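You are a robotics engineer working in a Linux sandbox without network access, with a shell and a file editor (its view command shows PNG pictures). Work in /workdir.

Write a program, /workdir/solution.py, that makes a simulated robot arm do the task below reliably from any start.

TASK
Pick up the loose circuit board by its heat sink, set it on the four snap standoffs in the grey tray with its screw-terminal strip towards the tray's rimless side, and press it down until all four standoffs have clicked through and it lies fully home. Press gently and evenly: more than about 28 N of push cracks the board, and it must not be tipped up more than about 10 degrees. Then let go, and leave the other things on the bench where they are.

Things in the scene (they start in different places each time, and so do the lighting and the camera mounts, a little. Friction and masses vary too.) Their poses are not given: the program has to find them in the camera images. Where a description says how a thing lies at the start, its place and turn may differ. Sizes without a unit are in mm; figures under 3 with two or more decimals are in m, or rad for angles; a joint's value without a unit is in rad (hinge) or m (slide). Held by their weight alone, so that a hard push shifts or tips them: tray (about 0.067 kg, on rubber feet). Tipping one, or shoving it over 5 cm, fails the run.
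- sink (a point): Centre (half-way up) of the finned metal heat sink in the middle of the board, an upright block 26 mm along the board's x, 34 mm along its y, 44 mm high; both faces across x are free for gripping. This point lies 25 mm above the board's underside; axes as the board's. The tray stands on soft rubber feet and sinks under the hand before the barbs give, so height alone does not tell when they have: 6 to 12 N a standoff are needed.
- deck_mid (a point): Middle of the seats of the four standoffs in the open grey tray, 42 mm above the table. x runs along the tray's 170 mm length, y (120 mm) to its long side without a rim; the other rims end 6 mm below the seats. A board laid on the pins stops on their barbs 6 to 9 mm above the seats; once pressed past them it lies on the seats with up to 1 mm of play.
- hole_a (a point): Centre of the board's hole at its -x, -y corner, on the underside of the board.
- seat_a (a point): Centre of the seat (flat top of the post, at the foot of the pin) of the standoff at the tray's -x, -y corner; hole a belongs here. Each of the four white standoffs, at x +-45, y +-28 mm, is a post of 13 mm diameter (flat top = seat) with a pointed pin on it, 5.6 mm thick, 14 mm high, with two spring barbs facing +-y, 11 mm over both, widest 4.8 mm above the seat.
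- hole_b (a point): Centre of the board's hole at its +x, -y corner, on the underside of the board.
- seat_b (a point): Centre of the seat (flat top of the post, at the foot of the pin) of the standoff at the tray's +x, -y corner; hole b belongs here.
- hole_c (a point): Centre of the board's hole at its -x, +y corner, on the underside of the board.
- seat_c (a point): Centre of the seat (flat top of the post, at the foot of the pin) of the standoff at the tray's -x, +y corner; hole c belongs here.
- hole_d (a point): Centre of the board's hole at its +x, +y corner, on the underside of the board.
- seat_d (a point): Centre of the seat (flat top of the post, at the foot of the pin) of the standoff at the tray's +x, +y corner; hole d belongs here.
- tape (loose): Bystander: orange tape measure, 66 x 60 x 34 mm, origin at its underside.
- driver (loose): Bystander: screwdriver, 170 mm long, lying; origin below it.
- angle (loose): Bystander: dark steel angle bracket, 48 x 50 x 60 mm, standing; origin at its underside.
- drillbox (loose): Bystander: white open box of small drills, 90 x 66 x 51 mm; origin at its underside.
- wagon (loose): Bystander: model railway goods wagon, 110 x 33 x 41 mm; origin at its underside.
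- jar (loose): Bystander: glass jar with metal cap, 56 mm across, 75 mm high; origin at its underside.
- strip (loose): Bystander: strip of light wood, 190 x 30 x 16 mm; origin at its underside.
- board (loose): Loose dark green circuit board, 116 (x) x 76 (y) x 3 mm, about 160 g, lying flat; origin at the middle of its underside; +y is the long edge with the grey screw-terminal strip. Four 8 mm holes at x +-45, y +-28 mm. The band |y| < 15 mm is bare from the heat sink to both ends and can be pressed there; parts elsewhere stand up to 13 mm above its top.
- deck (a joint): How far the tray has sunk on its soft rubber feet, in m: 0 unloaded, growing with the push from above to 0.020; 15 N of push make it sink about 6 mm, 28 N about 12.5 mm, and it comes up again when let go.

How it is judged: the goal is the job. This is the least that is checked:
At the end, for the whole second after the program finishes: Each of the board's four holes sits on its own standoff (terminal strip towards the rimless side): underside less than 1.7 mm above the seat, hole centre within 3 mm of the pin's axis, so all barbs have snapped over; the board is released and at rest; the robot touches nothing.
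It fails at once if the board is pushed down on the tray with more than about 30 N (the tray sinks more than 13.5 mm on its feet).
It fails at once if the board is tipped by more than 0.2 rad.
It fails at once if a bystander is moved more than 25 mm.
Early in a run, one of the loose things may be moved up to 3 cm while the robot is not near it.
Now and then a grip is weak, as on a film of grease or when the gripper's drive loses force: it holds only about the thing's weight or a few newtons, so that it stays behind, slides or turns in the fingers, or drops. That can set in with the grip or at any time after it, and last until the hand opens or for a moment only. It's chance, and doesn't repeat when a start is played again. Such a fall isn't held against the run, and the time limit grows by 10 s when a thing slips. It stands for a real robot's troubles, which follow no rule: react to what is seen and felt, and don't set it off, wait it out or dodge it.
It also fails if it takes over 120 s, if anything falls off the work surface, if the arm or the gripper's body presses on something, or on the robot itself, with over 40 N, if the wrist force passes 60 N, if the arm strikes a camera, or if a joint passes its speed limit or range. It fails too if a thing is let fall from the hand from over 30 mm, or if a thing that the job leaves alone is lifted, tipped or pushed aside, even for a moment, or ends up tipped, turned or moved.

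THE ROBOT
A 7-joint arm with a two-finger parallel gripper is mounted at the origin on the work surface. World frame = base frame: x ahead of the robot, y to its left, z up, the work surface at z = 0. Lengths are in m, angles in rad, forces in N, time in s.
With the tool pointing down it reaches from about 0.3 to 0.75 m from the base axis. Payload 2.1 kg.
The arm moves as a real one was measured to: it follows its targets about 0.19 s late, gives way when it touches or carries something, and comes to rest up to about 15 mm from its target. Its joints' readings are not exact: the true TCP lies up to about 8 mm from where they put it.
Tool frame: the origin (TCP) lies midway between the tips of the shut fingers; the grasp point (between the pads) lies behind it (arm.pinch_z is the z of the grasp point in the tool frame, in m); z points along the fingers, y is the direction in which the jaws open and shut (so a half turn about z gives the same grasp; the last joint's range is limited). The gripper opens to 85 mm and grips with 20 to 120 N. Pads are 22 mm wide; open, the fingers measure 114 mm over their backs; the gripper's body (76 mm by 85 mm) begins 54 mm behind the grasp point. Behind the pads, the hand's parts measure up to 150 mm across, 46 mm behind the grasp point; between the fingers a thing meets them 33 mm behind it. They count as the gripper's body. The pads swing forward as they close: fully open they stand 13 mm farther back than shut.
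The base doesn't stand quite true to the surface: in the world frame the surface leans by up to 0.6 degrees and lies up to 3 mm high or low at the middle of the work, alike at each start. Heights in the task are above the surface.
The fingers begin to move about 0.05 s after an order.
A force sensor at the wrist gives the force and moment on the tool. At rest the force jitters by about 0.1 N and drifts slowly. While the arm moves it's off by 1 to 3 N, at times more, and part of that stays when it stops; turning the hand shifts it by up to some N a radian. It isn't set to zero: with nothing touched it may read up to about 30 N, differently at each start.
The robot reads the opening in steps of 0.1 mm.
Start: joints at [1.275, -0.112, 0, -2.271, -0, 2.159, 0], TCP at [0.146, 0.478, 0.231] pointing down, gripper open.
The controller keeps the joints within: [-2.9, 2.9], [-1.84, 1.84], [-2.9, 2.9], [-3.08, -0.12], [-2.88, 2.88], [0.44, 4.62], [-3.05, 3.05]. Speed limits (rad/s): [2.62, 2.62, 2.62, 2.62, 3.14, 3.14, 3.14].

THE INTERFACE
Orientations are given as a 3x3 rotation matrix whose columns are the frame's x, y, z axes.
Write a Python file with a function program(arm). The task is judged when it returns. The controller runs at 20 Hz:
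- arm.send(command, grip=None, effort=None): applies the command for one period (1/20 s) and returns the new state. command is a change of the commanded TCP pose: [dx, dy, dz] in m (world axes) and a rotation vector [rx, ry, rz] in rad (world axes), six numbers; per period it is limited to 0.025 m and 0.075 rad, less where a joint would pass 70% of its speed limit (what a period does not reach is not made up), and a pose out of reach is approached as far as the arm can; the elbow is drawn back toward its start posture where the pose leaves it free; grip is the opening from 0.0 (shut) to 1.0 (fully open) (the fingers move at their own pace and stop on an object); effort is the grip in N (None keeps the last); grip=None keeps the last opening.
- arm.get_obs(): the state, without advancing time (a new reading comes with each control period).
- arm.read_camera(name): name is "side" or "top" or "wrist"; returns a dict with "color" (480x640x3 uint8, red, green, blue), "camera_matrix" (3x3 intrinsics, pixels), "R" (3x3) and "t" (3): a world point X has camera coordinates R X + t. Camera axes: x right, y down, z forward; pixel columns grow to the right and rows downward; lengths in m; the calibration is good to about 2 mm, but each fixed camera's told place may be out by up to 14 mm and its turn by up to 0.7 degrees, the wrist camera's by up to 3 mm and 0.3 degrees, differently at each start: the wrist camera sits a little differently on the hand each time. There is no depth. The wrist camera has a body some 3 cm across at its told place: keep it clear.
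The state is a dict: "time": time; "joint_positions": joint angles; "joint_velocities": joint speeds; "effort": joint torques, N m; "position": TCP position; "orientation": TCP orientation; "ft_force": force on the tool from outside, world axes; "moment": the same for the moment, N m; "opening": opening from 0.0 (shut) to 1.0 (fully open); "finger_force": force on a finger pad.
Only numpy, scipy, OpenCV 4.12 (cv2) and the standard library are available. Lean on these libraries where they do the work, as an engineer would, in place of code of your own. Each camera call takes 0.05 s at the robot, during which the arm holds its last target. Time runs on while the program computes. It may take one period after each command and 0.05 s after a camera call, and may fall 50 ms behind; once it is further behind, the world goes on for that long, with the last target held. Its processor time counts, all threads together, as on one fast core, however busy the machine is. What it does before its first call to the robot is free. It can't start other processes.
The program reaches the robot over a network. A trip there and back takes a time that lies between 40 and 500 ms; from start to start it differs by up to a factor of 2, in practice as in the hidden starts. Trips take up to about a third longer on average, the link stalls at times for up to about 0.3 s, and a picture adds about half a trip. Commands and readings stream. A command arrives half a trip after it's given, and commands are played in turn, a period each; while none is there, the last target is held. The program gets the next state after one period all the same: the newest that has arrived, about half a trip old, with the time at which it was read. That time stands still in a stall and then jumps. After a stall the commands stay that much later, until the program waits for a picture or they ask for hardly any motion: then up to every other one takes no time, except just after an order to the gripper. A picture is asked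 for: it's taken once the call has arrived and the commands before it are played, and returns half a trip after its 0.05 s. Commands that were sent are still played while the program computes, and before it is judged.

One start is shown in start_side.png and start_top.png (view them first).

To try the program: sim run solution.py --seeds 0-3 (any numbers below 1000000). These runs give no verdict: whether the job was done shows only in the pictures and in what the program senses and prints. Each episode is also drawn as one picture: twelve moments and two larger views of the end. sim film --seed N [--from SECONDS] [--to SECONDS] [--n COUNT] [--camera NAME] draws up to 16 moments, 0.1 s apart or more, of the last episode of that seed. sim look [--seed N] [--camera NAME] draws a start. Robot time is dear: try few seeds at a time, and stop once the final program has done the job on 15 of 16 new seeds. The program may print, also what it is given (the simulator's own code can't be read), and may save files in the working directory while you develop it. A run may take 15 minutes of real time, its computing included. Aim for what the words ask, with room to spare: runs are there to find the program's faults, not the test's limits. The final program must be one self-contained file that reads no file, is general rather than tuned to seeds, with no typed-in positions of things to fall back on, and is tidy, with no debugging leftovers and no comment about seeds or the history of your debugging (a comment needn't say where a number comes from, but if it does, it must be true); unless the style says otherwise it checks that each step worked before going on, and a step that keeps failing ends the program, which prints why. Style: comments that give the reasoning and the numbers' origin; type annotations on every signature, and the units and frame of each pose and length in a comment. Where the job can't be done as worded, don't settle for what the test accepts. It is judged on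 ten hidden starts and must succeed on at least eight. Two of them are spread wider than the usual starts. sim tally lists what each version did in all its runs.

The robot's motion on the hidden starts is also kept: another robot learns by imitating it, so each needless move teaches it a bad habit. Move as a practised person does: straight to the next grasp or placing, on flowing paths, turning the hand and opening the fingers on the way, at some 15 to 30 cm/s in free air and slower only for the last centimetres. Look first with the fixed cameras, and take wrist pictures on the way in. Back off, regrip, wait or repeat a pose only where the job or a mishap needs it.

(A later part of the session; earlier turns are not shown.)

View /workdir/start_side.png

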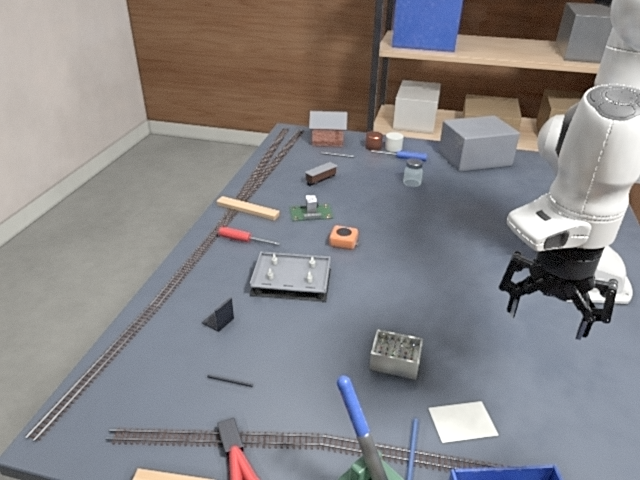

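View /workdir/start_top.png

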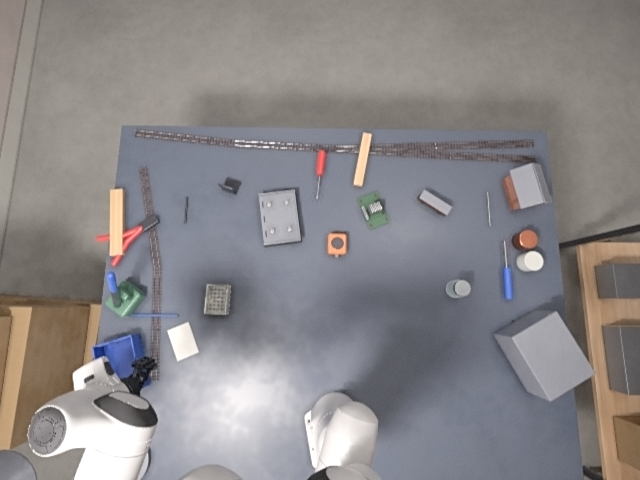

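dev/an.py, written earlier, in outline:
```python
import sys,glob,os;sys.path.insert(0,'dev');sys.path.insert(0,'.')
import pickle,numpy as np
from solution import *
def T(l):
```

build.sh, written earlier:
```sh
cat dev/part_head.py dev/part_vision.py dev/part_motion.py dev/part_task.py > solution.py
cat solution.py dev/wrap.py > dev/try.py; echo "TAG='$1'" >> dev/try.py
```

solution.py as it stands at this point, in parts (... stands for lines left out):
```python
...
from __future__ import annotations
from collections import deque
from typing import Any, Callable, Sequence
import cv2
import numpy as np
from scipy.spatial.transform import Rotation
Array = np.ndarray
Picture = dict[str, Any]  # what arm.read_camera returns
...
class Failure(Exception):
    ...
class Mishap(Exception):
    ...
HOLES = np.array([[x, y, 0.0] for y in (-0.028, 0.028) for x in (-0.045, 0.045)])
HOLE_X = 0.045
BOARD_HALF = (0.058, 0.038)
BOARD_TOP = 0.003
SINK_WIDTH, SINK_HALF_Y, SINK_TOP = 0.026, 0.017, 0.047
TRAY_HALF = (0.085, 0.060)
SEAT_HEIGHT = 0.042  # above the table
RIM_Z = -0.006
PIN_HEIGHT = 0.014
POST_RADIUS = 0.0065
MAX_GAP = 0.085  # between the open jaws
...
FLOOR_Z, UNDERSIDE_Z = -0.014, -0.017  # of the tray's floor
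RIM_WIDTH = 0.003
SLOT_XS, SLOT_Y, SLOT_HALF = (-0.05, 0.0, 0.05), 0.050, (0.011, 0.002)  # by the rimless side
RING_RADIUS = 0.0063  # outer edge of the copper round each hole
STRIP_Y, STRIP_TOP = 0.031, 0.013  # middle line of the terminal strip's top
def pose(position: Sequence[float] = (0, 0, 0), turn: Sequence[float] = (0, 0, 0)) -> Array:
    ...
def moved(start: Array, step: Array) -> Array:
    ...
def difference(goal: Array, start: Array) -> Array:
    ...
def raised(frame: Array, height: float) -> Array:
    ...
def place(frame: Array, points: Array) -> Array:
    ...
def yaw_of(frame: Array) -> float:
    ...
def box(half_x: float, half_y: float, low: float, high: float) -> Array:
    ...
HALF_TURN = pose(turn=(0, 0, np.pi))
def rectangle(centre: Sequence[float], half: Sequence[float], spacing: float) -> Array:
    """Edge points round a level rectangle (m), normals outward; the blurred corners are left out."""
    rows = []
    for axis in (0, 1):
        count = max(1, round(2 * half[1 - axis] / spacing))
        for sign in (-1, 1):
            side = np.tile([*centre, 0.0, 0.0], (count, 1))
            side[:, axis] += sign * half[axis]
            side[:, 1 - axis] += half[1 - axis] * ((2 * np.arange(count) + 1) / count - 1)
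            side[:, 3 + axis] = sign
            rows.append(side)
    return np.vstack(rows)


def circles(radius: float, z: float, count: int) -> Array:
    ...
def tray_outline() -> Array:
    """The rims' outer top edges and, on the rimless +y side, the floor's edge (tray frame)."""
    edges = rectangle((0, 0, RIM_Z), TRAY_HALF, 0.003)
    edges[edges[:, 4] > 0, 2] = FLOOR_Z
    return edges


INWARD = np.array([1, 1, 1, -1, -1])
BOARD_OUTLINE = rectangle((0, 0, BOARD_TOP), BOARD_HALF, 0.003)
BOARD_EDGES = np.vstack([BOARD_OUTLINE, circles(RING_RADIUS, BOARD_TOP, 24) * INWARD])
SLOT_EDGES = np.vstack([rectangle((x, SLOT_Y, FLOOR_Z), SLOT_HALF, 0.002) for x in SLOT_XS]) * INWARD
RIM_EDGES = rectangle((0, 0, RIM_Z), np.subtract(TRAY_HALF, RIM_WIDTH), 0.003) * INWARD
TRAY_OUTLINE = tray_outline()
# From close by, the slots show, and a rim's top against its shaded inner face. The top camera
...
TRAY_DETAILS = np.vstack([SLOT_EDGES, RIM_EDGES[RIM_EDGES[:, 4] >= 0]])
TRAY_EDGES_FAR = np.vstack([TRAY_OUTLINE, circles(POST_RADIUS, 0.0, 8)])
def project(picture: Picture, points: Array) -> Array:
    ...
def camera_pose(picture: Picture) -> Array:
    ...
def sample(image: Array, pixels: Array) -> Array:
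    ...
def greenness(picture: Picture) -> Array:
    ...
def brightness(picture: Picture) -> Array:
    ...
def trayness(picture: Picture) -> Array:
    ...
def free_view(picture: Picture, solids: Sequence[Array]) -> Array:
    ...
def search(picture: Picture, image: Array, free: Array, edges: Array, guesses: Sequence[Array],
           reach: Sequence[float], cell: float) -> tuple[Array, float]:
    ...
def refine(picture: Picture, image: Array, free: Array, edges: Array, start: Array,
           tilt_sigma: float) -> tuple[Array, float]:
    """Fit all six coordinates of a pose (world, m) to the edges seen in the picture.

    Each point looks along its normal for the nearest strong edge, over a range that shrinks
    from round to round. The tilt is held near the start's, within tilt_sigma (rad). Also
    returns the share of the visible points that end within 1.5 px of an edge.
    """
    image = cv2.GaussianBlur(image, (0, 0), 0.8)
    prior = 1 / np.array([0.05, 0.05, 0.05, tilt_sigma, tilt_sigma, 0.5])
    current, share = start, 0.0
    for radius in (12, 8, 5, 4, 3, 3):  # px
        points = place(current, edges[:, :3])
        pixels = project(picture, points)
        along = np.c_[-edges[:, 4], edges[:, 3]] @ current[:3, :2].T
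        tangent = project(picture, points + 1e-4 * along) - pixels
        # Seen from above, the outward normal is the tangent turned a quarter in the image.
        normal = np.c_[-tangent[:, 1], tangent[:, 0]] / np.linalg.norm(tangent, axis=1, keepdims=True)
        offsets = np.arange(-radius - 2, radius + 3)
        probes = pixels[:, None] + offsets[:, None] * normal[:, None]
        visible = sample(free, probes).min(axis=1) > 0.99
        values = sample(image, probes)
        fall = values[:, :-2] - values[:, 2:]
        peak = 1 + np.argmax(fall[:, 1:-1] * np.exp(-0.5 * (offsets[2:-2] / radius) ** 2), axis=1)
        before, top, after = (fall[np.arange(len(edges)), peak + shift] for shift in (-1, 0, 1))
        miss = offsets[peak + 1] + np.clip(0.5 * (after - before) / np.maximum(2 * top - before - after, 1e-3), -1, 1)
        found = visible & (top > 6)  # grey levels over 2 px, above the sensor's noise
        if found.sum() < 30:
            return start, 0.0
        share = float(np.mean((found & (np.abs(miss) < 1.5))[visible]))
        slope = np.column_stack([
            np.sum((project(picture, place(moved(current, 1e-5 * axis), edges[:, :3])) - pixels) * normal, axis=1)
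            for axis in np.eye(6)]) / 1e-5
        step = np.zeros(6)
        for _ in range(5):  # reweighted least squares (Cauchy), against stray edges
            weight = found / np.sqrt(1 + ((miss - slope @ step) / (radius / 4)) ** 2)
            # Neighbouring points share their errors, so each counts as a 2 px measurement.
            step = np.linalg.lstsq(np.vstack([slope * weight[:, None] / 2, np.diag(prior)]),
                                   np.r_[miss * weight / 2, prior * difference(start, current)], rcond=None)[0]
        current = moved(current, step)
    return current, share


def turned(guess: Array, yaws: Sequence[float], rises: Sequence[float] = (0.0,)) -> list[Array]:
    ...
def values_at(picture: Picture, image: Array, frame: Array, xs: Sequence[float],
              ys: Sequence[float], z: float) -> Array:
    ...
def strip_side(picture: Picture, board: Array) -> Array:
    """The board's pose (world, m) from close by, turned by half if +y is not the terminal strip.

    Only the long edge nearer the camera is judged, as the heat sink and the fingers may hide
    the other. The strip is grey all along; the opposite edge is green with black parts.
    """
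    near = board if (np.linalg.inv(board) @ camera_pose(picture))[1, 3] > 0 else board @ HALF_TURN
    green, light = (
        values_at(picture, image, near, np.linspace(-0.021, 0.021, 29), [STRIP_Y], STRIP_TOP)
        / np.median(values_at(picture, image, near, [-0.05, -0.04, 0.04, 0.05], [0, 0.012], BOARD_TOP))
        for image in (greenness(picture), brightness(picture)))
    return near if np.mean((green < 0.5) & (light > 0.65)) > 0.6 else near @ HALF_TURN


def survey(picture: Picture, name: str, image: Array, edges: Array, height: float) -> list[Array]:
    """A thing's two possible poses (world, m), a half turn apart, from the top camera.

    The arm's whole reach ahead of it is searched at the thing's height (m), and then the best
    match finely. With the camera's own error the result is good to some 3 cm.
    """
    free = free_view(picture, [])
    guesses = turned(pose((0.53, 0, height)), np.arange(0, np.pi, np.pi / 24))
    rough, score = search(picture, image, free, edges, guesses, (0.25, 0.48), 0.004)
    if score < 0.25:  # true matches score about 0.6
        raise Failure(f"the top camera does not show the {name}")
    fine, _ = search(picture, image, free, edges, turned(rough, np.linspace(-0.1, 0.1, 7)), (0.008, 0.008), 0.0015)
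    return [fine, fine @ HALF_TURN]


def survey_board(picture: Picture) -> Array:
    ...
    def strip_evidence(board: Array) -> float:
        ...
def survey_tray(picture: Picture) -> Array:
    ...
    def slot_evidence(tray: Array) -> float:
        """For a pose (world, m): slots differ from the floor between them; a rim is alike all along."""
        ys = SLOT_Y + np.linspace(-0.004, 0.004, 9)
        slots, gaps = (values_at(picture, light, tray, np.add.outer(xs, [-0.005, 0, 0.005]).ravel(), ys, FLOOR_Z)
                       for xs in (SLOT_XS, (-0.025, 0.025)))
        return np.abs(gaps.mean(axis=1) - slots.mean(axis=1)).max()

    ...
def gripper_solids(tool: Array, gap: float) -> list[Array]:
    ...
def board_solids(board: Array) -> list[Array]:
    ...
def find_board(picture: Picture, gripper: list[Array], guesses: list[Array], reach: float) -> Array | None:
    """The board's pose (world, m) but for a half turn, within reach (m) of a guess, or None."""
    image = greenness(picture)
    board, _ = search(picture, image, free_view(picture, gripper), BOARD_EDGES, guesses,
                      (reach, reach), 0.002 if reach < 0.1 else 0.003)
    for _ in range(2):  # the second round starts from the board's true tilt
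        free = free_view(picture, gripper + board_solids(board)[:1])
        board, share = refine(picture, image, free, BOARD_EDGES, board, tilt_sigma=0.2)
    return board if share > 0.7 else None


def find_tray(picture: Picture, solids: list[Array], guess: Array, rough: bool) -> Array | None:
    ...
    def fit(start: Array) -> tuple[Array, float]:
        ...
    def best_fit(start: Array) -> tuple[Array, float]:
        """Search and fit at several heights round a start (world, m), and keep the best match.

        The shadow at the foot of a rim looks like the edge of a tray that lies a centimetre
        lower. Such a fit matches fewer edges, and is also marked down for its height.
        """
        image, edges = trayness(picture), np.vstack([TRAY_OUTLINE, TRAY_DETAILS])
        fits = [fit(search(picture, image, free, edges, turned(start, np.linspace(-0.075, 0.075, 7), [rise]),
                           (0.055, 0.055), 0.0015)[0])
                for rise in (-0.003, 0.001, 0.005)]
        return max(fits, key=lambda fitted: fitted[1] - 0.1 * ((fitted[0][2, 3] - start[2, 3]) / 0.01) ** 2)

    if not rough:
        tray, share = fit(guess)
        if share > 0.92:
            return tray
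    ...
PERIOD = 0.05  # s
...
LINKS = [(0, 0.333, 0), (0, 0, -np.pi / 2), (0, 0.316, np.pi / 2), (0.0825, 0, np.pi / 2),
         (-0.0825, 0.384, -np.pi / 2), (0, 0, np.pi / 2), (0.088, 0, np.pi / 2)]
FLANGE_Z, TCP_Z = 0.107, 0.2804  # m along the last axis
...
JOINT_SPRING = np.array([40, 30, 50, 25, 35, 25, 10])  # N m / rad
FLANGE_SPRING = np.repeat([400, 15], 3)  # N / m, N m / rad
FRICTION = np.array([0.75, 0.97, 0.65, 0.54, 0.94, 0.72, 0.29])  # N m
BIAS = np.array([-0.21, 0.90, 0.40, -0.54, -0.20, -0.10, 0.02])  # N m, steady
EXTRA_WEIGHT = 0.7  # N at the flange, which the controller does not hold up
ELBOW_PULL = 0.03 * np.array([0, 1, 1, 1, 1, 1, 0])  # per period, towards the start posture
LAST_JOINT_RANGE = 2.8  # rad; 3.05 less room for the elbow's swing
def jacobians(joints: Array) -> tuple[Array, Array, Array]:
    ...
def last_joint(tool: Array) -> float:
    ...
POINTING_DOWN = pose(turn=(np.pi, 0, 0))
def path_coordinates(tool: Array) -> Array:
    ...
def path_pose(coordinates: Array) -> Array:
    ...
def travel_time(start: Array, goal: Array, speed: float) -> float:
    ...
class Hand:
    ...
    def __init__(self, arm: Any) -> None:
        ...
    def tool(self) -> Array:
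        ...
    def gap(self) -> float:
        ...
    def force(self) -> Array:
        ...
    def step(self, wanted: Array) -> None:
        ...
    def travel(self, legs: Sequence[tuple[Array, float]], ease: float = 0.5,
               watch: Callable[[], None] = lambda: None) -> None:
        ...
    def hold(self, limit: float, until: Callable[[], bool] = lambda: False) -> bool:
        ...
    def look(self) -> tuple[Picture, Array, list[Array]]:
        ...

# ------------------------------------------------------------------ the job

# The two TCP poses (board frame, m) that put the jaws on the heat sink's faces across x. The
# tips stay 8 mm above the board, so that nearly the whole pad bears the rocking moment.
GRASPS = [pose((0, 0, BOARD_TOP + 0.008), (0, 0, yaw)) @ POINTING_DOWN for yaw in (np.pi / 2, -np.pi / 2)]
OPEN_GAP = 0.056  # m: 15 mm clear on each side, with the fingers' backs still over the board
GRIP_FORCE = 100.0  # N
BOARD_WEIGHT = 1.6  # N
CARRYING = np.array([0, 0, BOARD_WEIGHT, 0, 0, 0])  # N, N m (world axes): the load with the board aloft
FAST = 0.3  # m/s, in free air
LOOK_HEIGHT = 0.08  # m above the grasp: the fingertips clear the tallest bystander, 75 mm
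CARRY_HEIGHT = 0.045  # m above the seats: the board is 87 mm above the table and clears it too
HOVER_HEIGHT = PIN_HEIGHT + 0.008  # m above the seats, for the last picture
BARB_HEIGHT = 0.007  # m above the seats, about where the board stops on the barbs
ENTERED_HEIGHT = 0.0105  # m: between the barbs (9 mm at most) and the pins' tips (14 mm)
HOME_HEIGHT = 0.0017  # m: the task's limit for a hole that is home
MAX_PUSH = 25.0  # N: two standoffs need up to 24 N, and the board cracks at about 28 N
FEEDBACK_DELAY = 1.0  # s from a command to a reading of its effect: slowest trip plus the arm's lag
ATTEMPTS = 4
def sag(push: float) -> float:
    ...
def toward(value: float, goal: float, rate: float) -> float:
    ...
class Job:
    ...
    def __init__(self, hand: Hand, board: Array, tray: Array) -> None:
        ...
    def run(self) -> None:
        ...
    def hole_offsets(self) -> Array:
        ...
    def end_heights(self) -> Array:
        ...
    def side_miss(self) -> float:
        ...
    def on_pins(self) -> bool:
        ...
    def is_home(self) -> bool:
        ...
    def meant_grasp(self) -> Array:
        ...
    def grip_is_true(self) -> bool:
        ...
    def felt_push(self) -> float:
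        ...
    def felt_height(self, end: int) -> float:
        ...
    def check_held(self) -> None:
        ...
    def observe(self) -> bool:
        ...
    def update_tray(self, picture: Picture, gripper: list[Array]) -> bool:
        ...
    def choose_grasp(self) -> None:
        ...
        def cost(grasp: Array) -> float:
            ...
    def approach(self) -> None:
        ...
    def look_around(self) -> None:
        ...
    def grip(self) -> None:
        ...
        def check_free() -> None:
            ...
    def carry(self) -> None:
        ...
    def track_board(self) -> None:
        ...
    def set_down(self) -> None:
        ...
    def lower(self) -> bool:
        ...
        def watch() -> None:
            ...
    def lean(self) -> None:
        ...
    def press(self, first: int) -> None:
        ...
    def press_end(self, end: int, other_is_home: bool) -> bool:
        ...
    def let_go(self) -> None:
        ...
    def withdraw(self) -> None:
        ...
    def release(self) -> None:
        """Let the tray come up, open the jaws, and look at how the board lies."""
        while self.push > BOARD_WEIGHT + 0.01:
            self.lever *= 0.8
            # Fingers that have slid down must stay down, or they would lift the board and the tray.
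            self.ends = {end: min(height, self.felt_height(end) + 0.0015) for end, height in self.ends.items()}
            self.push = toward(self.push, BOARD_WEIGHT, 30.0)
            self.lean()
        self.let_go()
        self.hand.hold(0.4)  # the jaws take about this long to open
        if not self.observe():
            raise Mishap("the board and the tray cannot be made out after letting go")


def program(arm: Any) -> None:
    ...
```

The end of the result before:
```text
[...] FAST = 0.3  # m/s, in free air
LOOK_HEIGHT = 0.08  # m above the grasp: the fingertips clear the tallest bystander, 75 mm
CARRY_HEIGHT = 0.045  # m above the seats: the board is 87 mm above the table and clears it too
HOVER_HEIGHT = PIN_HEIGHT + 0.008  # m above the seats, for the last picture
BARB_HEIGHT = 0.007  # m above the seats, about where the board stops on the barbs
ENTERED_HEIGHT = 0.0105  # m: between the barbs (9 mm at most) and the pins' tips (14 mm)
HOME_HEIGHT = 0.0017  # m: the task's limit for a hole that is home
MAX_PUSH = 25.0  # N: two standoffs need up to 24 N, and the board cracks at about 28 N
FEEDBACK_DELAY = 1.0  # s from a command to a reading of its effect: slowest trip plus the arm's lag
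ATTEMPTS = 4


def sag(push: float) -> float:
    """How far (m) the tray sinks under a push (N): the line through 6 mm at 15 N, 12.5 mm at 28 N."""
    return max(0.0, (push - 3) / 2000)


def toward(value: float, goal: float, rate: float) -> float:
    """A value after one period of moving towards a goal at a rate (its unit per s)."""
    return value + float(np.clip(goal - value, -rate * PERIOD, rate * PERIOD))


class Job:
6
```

```bash
cd /workdir; cat > dev/ss.py <<'E'
import sys;sys.path.insert(0,'dev')
from an import *
np.set_printoptions(precision=2)
tiles=[]
for f in sorted(sum((glob.glob(g) for g in sys.argv[1:]),[])):
    d=pickle.load(open(f,'rb'));L=d['log'];c=d['pics'][2];b=L[c['i']]['job']['board'];b0=L[0]['job']['board']
    isn=(np.linalg.inv(b)@camera_pose(c))[1,3]>0;near=b if isn else b@HALF_TURN;out=[]
    for y,z in ((.031,.013),(.033,.013),(.035,.013)):
        g,l=(values_at(c,im,near,np.linspace(-.021,.021,29),[y],z)/np.median(values_at(c,im,near,[-.05,-.04,.04,.05],[0,.012],.003)) for im in (greenness(c),brightness(c)))
        out+=[np.mean((g<.5)&(l>.65)),np.mean(g<.5),np.median(l)]
    print(f[5:],'strip near' if isn else 'strip far ','top agrees',b[:3,0]@b0[:3,0]>0,np.array(out))
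    tiles.append(values_at(c,c['color'],b,np.linspace(-.065,.065,260),np.linspace(.048,-.048,192),.013))
while len(tiles)%6: tiles.append(tiles[0]*0)
cv2.imwrite('m.png',np.vstack([np.hstack(tiles[i:i+6]) for i in range(0,len(tiles),6)])[...,::-1])
E
python3 dev/ss.py 'data/[bcef]*.pkl'
```

View /workdir/m.png

```text
b_11107.pkl strip far  top agrees True [0.24 0.76 0.58 0.   0.55 0.54 0.   0.   0.71]
b_42901.pkl strip near top agrees True [1.   1.   1.22 1.   1.   1.16 1.   1.   1.23]
b_96152.pkl strip far  top agrees True [0.   0.9  0.41 0.   0.66 0.44 0.   0.21 0.49]
c_15673.pkl strip far  top agrees True [0.07 0.72 0.62 0.03 0.45 0.55 0.   0.   0.84]
c_2886.pkl strip far  top agrees True [0.   0.83 0.37 0.   0.55 0.37 0.   0.   0.46]
c_98498.pkl strip far  top agrees True [0.   0.79 0.47 0.   0.59 0.52 0.   0.   0.54]
e_28510.pkl strip far  top agrees True [0.52 0.69 0.76 0.31 0.41 0.76 0.   0.   0.89]
e_32030.pkl strip far  top agrees True [0.31 0.79 0.5  0.   0.72 0.48 0.   0.17 0.78]
e_42617.pkl strip far  top agrees True [0.38 0.83 0.65 0.   0.   0.83 0.   0.   0.86]
e_61484.pkl strip far  top agrees True [0.31 0.76 0.57 0.   0.55 0.55 0.   0.03 0.83]
e_80162.pkl strip far  top agrees True [0.45 0.69 0.71 0.03 0.52 0.6  0.   0.   0.85]
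fdrop_74112.pkl strip near top agrees True [1.   1.   1.33 1.   1.   1.36 1.   1.   1.28]
fhalf_89743.pkl strip near top agrees True [1.   1.   1.46 1.   1.   1.34 1.   1.   1.23]
fmiss_24487.pkl strip far  top agrees True [0.34 0.66 0.66 0.14 0.59 0.66 0.   0.   0.9 ]
fover_20684.pkl strip far  top agrees True [0.17 0.72 0.43 0.   0.62 0.41 0.   0.07 0.49]
fstay_80162.pkl strip far  top agrees True [0.45 0.69 0.71 0.03 0.52 0.6  0.   0.   0.85]
```

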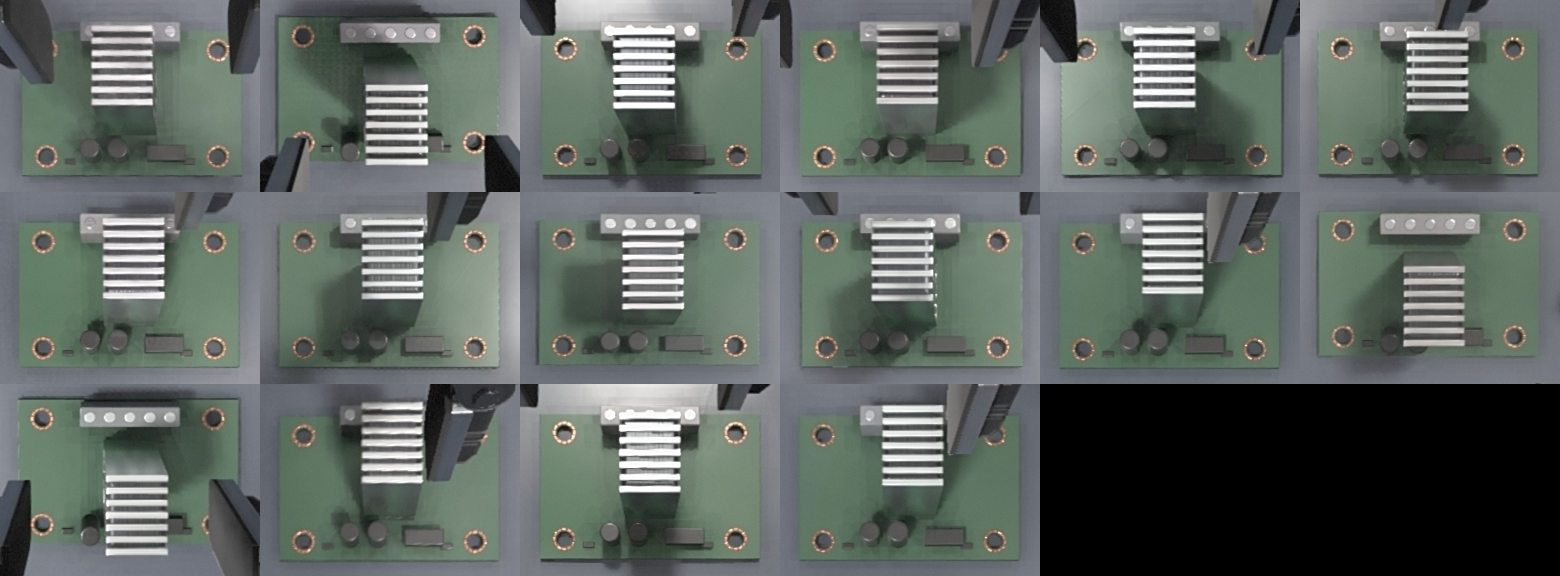

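```bash
cd /workdir; python3 - <<'E'
s=open('dev/part_vision.py').read()
def rep(a,b):
    global s
    assert s.count(a)==1,(s.count(a),a); s=s.replace(a,b)
rep("the other. The strip is grey all along; the opposite edge is green with black parts.","the other. 3 mm outside the strip's middle line it is grey all along, while on the opposite\n    edge that line passes outside the black parts, over green board.")
rep("np.linspace(-0.021, 0.021, 29), [STRIP_Y], STRIP_TOP)","np.linspace(-0.021, 0.021, 29), [STRIP_Y + 0.003], STRIP_TOP)")
rep("(light > 0.65)) > 0.6","(light > 0.6)) > 0.65")
rep("Edge points round a level rectangle (m), normals outward; the blurred corners are left out.","Edge points round a level rectangle (m, in the thing's frame), normals outward.")
rep("INWARD = np.array([1, 1, 1, -1, -1])","INWARD = np.array([1, 1, 1, -1, -1])  # reverses the normals of a list of edge points")
rep("        miss = offsets[peak + 1] + np.clip(0.5 * (after - before) / np.maximum(2 * top - before - after, 1e-3), -1, 1)\n",
"        bend = np.maximum(2 * top - before - after, 1e-3)\n        miss = offsets[peak + 1] + np.clip(0.5 * (after - before) / bend, -1, 1)  # px, by a parabola\n")
rep('''        slope = np.column_stack([
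            np.sum((project(picture, place(moved(current, 1e-5 * axis), edges[:, :3])) - pixels) * normal, axis=1)
            for axis in np.eye(6)]) / 1e-5
''','''        nudged = [project(picture, place(moved(current, 1e-5 * axis), edges[:, :3])) for axis in np.eye(6)]
        slope = np.sum((np.array(nudged) - pixels) * normal, axis=2).T / 1e-5
''')
rep('''            step = np.linalg.lstsq(np.vstack([slope * weight[:, None] / 2, np.diag(prior)]),
                                   np.r_[miss * weight / 2, prior * difference(start, current)], rcond=None)[0]
''','''            rows = np.vstack([slope * weight[:, None] / 2, np.diag(prior)])
            wanted = np.r_[miss * weight / 2, prior * difference(start, current)]
            step = np.linalg.lstsq(rows, wanted, rcond=None)[0]
''')
rep('''    fine, _ = search(picture, image, free, edges, turned(rough, np.linspace(-0.1, 0.1, 7)), (0.008, 0.008), 0.0015)
''','''    guesses = turned(rough, np.linspace(-0.1, 0.1, 7))
    fine, _ = search(picture, image, free, edges, guesses, (0.008, 0.008), 0.0015)
''')
rep('''        slots, gaps = (values_at(picture, light, tray, np.add.outer(xs, [-0.005, 0, 0.005]).ravel(), ys, FLOOR_Z)
                       for xs in (SLOT_XS, (-0.025, 0.025)))
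''','''        slots, gaps = (
            values_at(picture, light, tray, np.add.outer(xs, [-0.005, 0, 0.005]).ravel(), ys, FLOOR_Z)
            for xs in (SLOT_XS, (-0.025, 0.025)))
''')
rep("    return board if share > 0.7 else None","    return board if share > 0.7 else None  # true fits reach 0.8 to 1")
rep("        if share > 0.92:\n","        if share > 0.92:  # one wrong rim would cost about 0.12\n")
open('dev/part_vision.py','w').write(s)
s=open('dev/part_task.py').read()
rep('''            self.ends = {end: min(height, self.felt_height(end) + 0.0015) for end, height in self.ends.items()}
''','''            for end in self.ends:
                self.ends[end] = min(self.ends[end], self.felt_height(end) + 0.0015)
''')
rep("GRIP_FORCE = 100.0  # N","GRIP_FORCE = 100.0  # N: rocking takes some 1.5 N m, or 60 N of friction on pads 26 mm apart")
open('dev/part_task.py','w').write(s)
E
sh dev/build.sh g; awk 'length>110' solution.py; sed -i 's/((.031,.013),(.033,.013),(.035,.013))/((.034,.013),)/; s/l>.65/l>.6/' dev/ss.py; python3 dev/ss.py 'data/[bcef]*.pkl' | awk '{print $3,$7}' | sort | uniq -c; md5sum solution.py; sim run solution.py --seeds 100-103
```

```text
     11 far [0.
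      2 far [0.03
      3 near [1.
2574dd2ea49ad629e458dd947c2a1f7a  solution.py
seed 100: ran (21.64 s, 0.32 s of it while the program computed)
  peaks (forces smoothed over 0.04 s; joint_speed as a share of its limit): {'wrist_N': 19.78, 'joint_speed': 0.52}
  printed:
    The board is home on all four standoffs.
seed 101: ran (22.37 s, 0.32 s of it while the program computed)
  peaks (forces smoothed over 0.04 s; joint_speed as a share of its limit): {'wrist_N': 20.13, 'joint_speed': 0.31}
  printed:
    The board is home on all four standoffs.
seed 102: ran (20.34 s, 0.32 s of it while the program computed)
  peaks (forces smoothed over 0.04 s; joint_speed as a share of its limit): {'wrist_N': 19.72, 'joint_speed': 0.5}
  printed:
    The board is home on all four standoffs.
seed 103: ran (21.82 s, 0.31 s of it while the program computed)
  peaks (forces smoothed over 0.04 s; joint_speed as a share of its limit): {'wrist_N': 19.83, 'joint_speed': 0.57}
  printed:
    The board is home on all four standoffs.
seed 100 drawn, picture: /workdir/pics/film_24_100.png
seed 101 drawn, picture: /workdir/pics/film_24_101.png
seed 102 drawn, picture: /workdir/pics/film_24_102.png
seed 103 drawn, picture: /workdir/pics/film_24_103.png
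4 run
```

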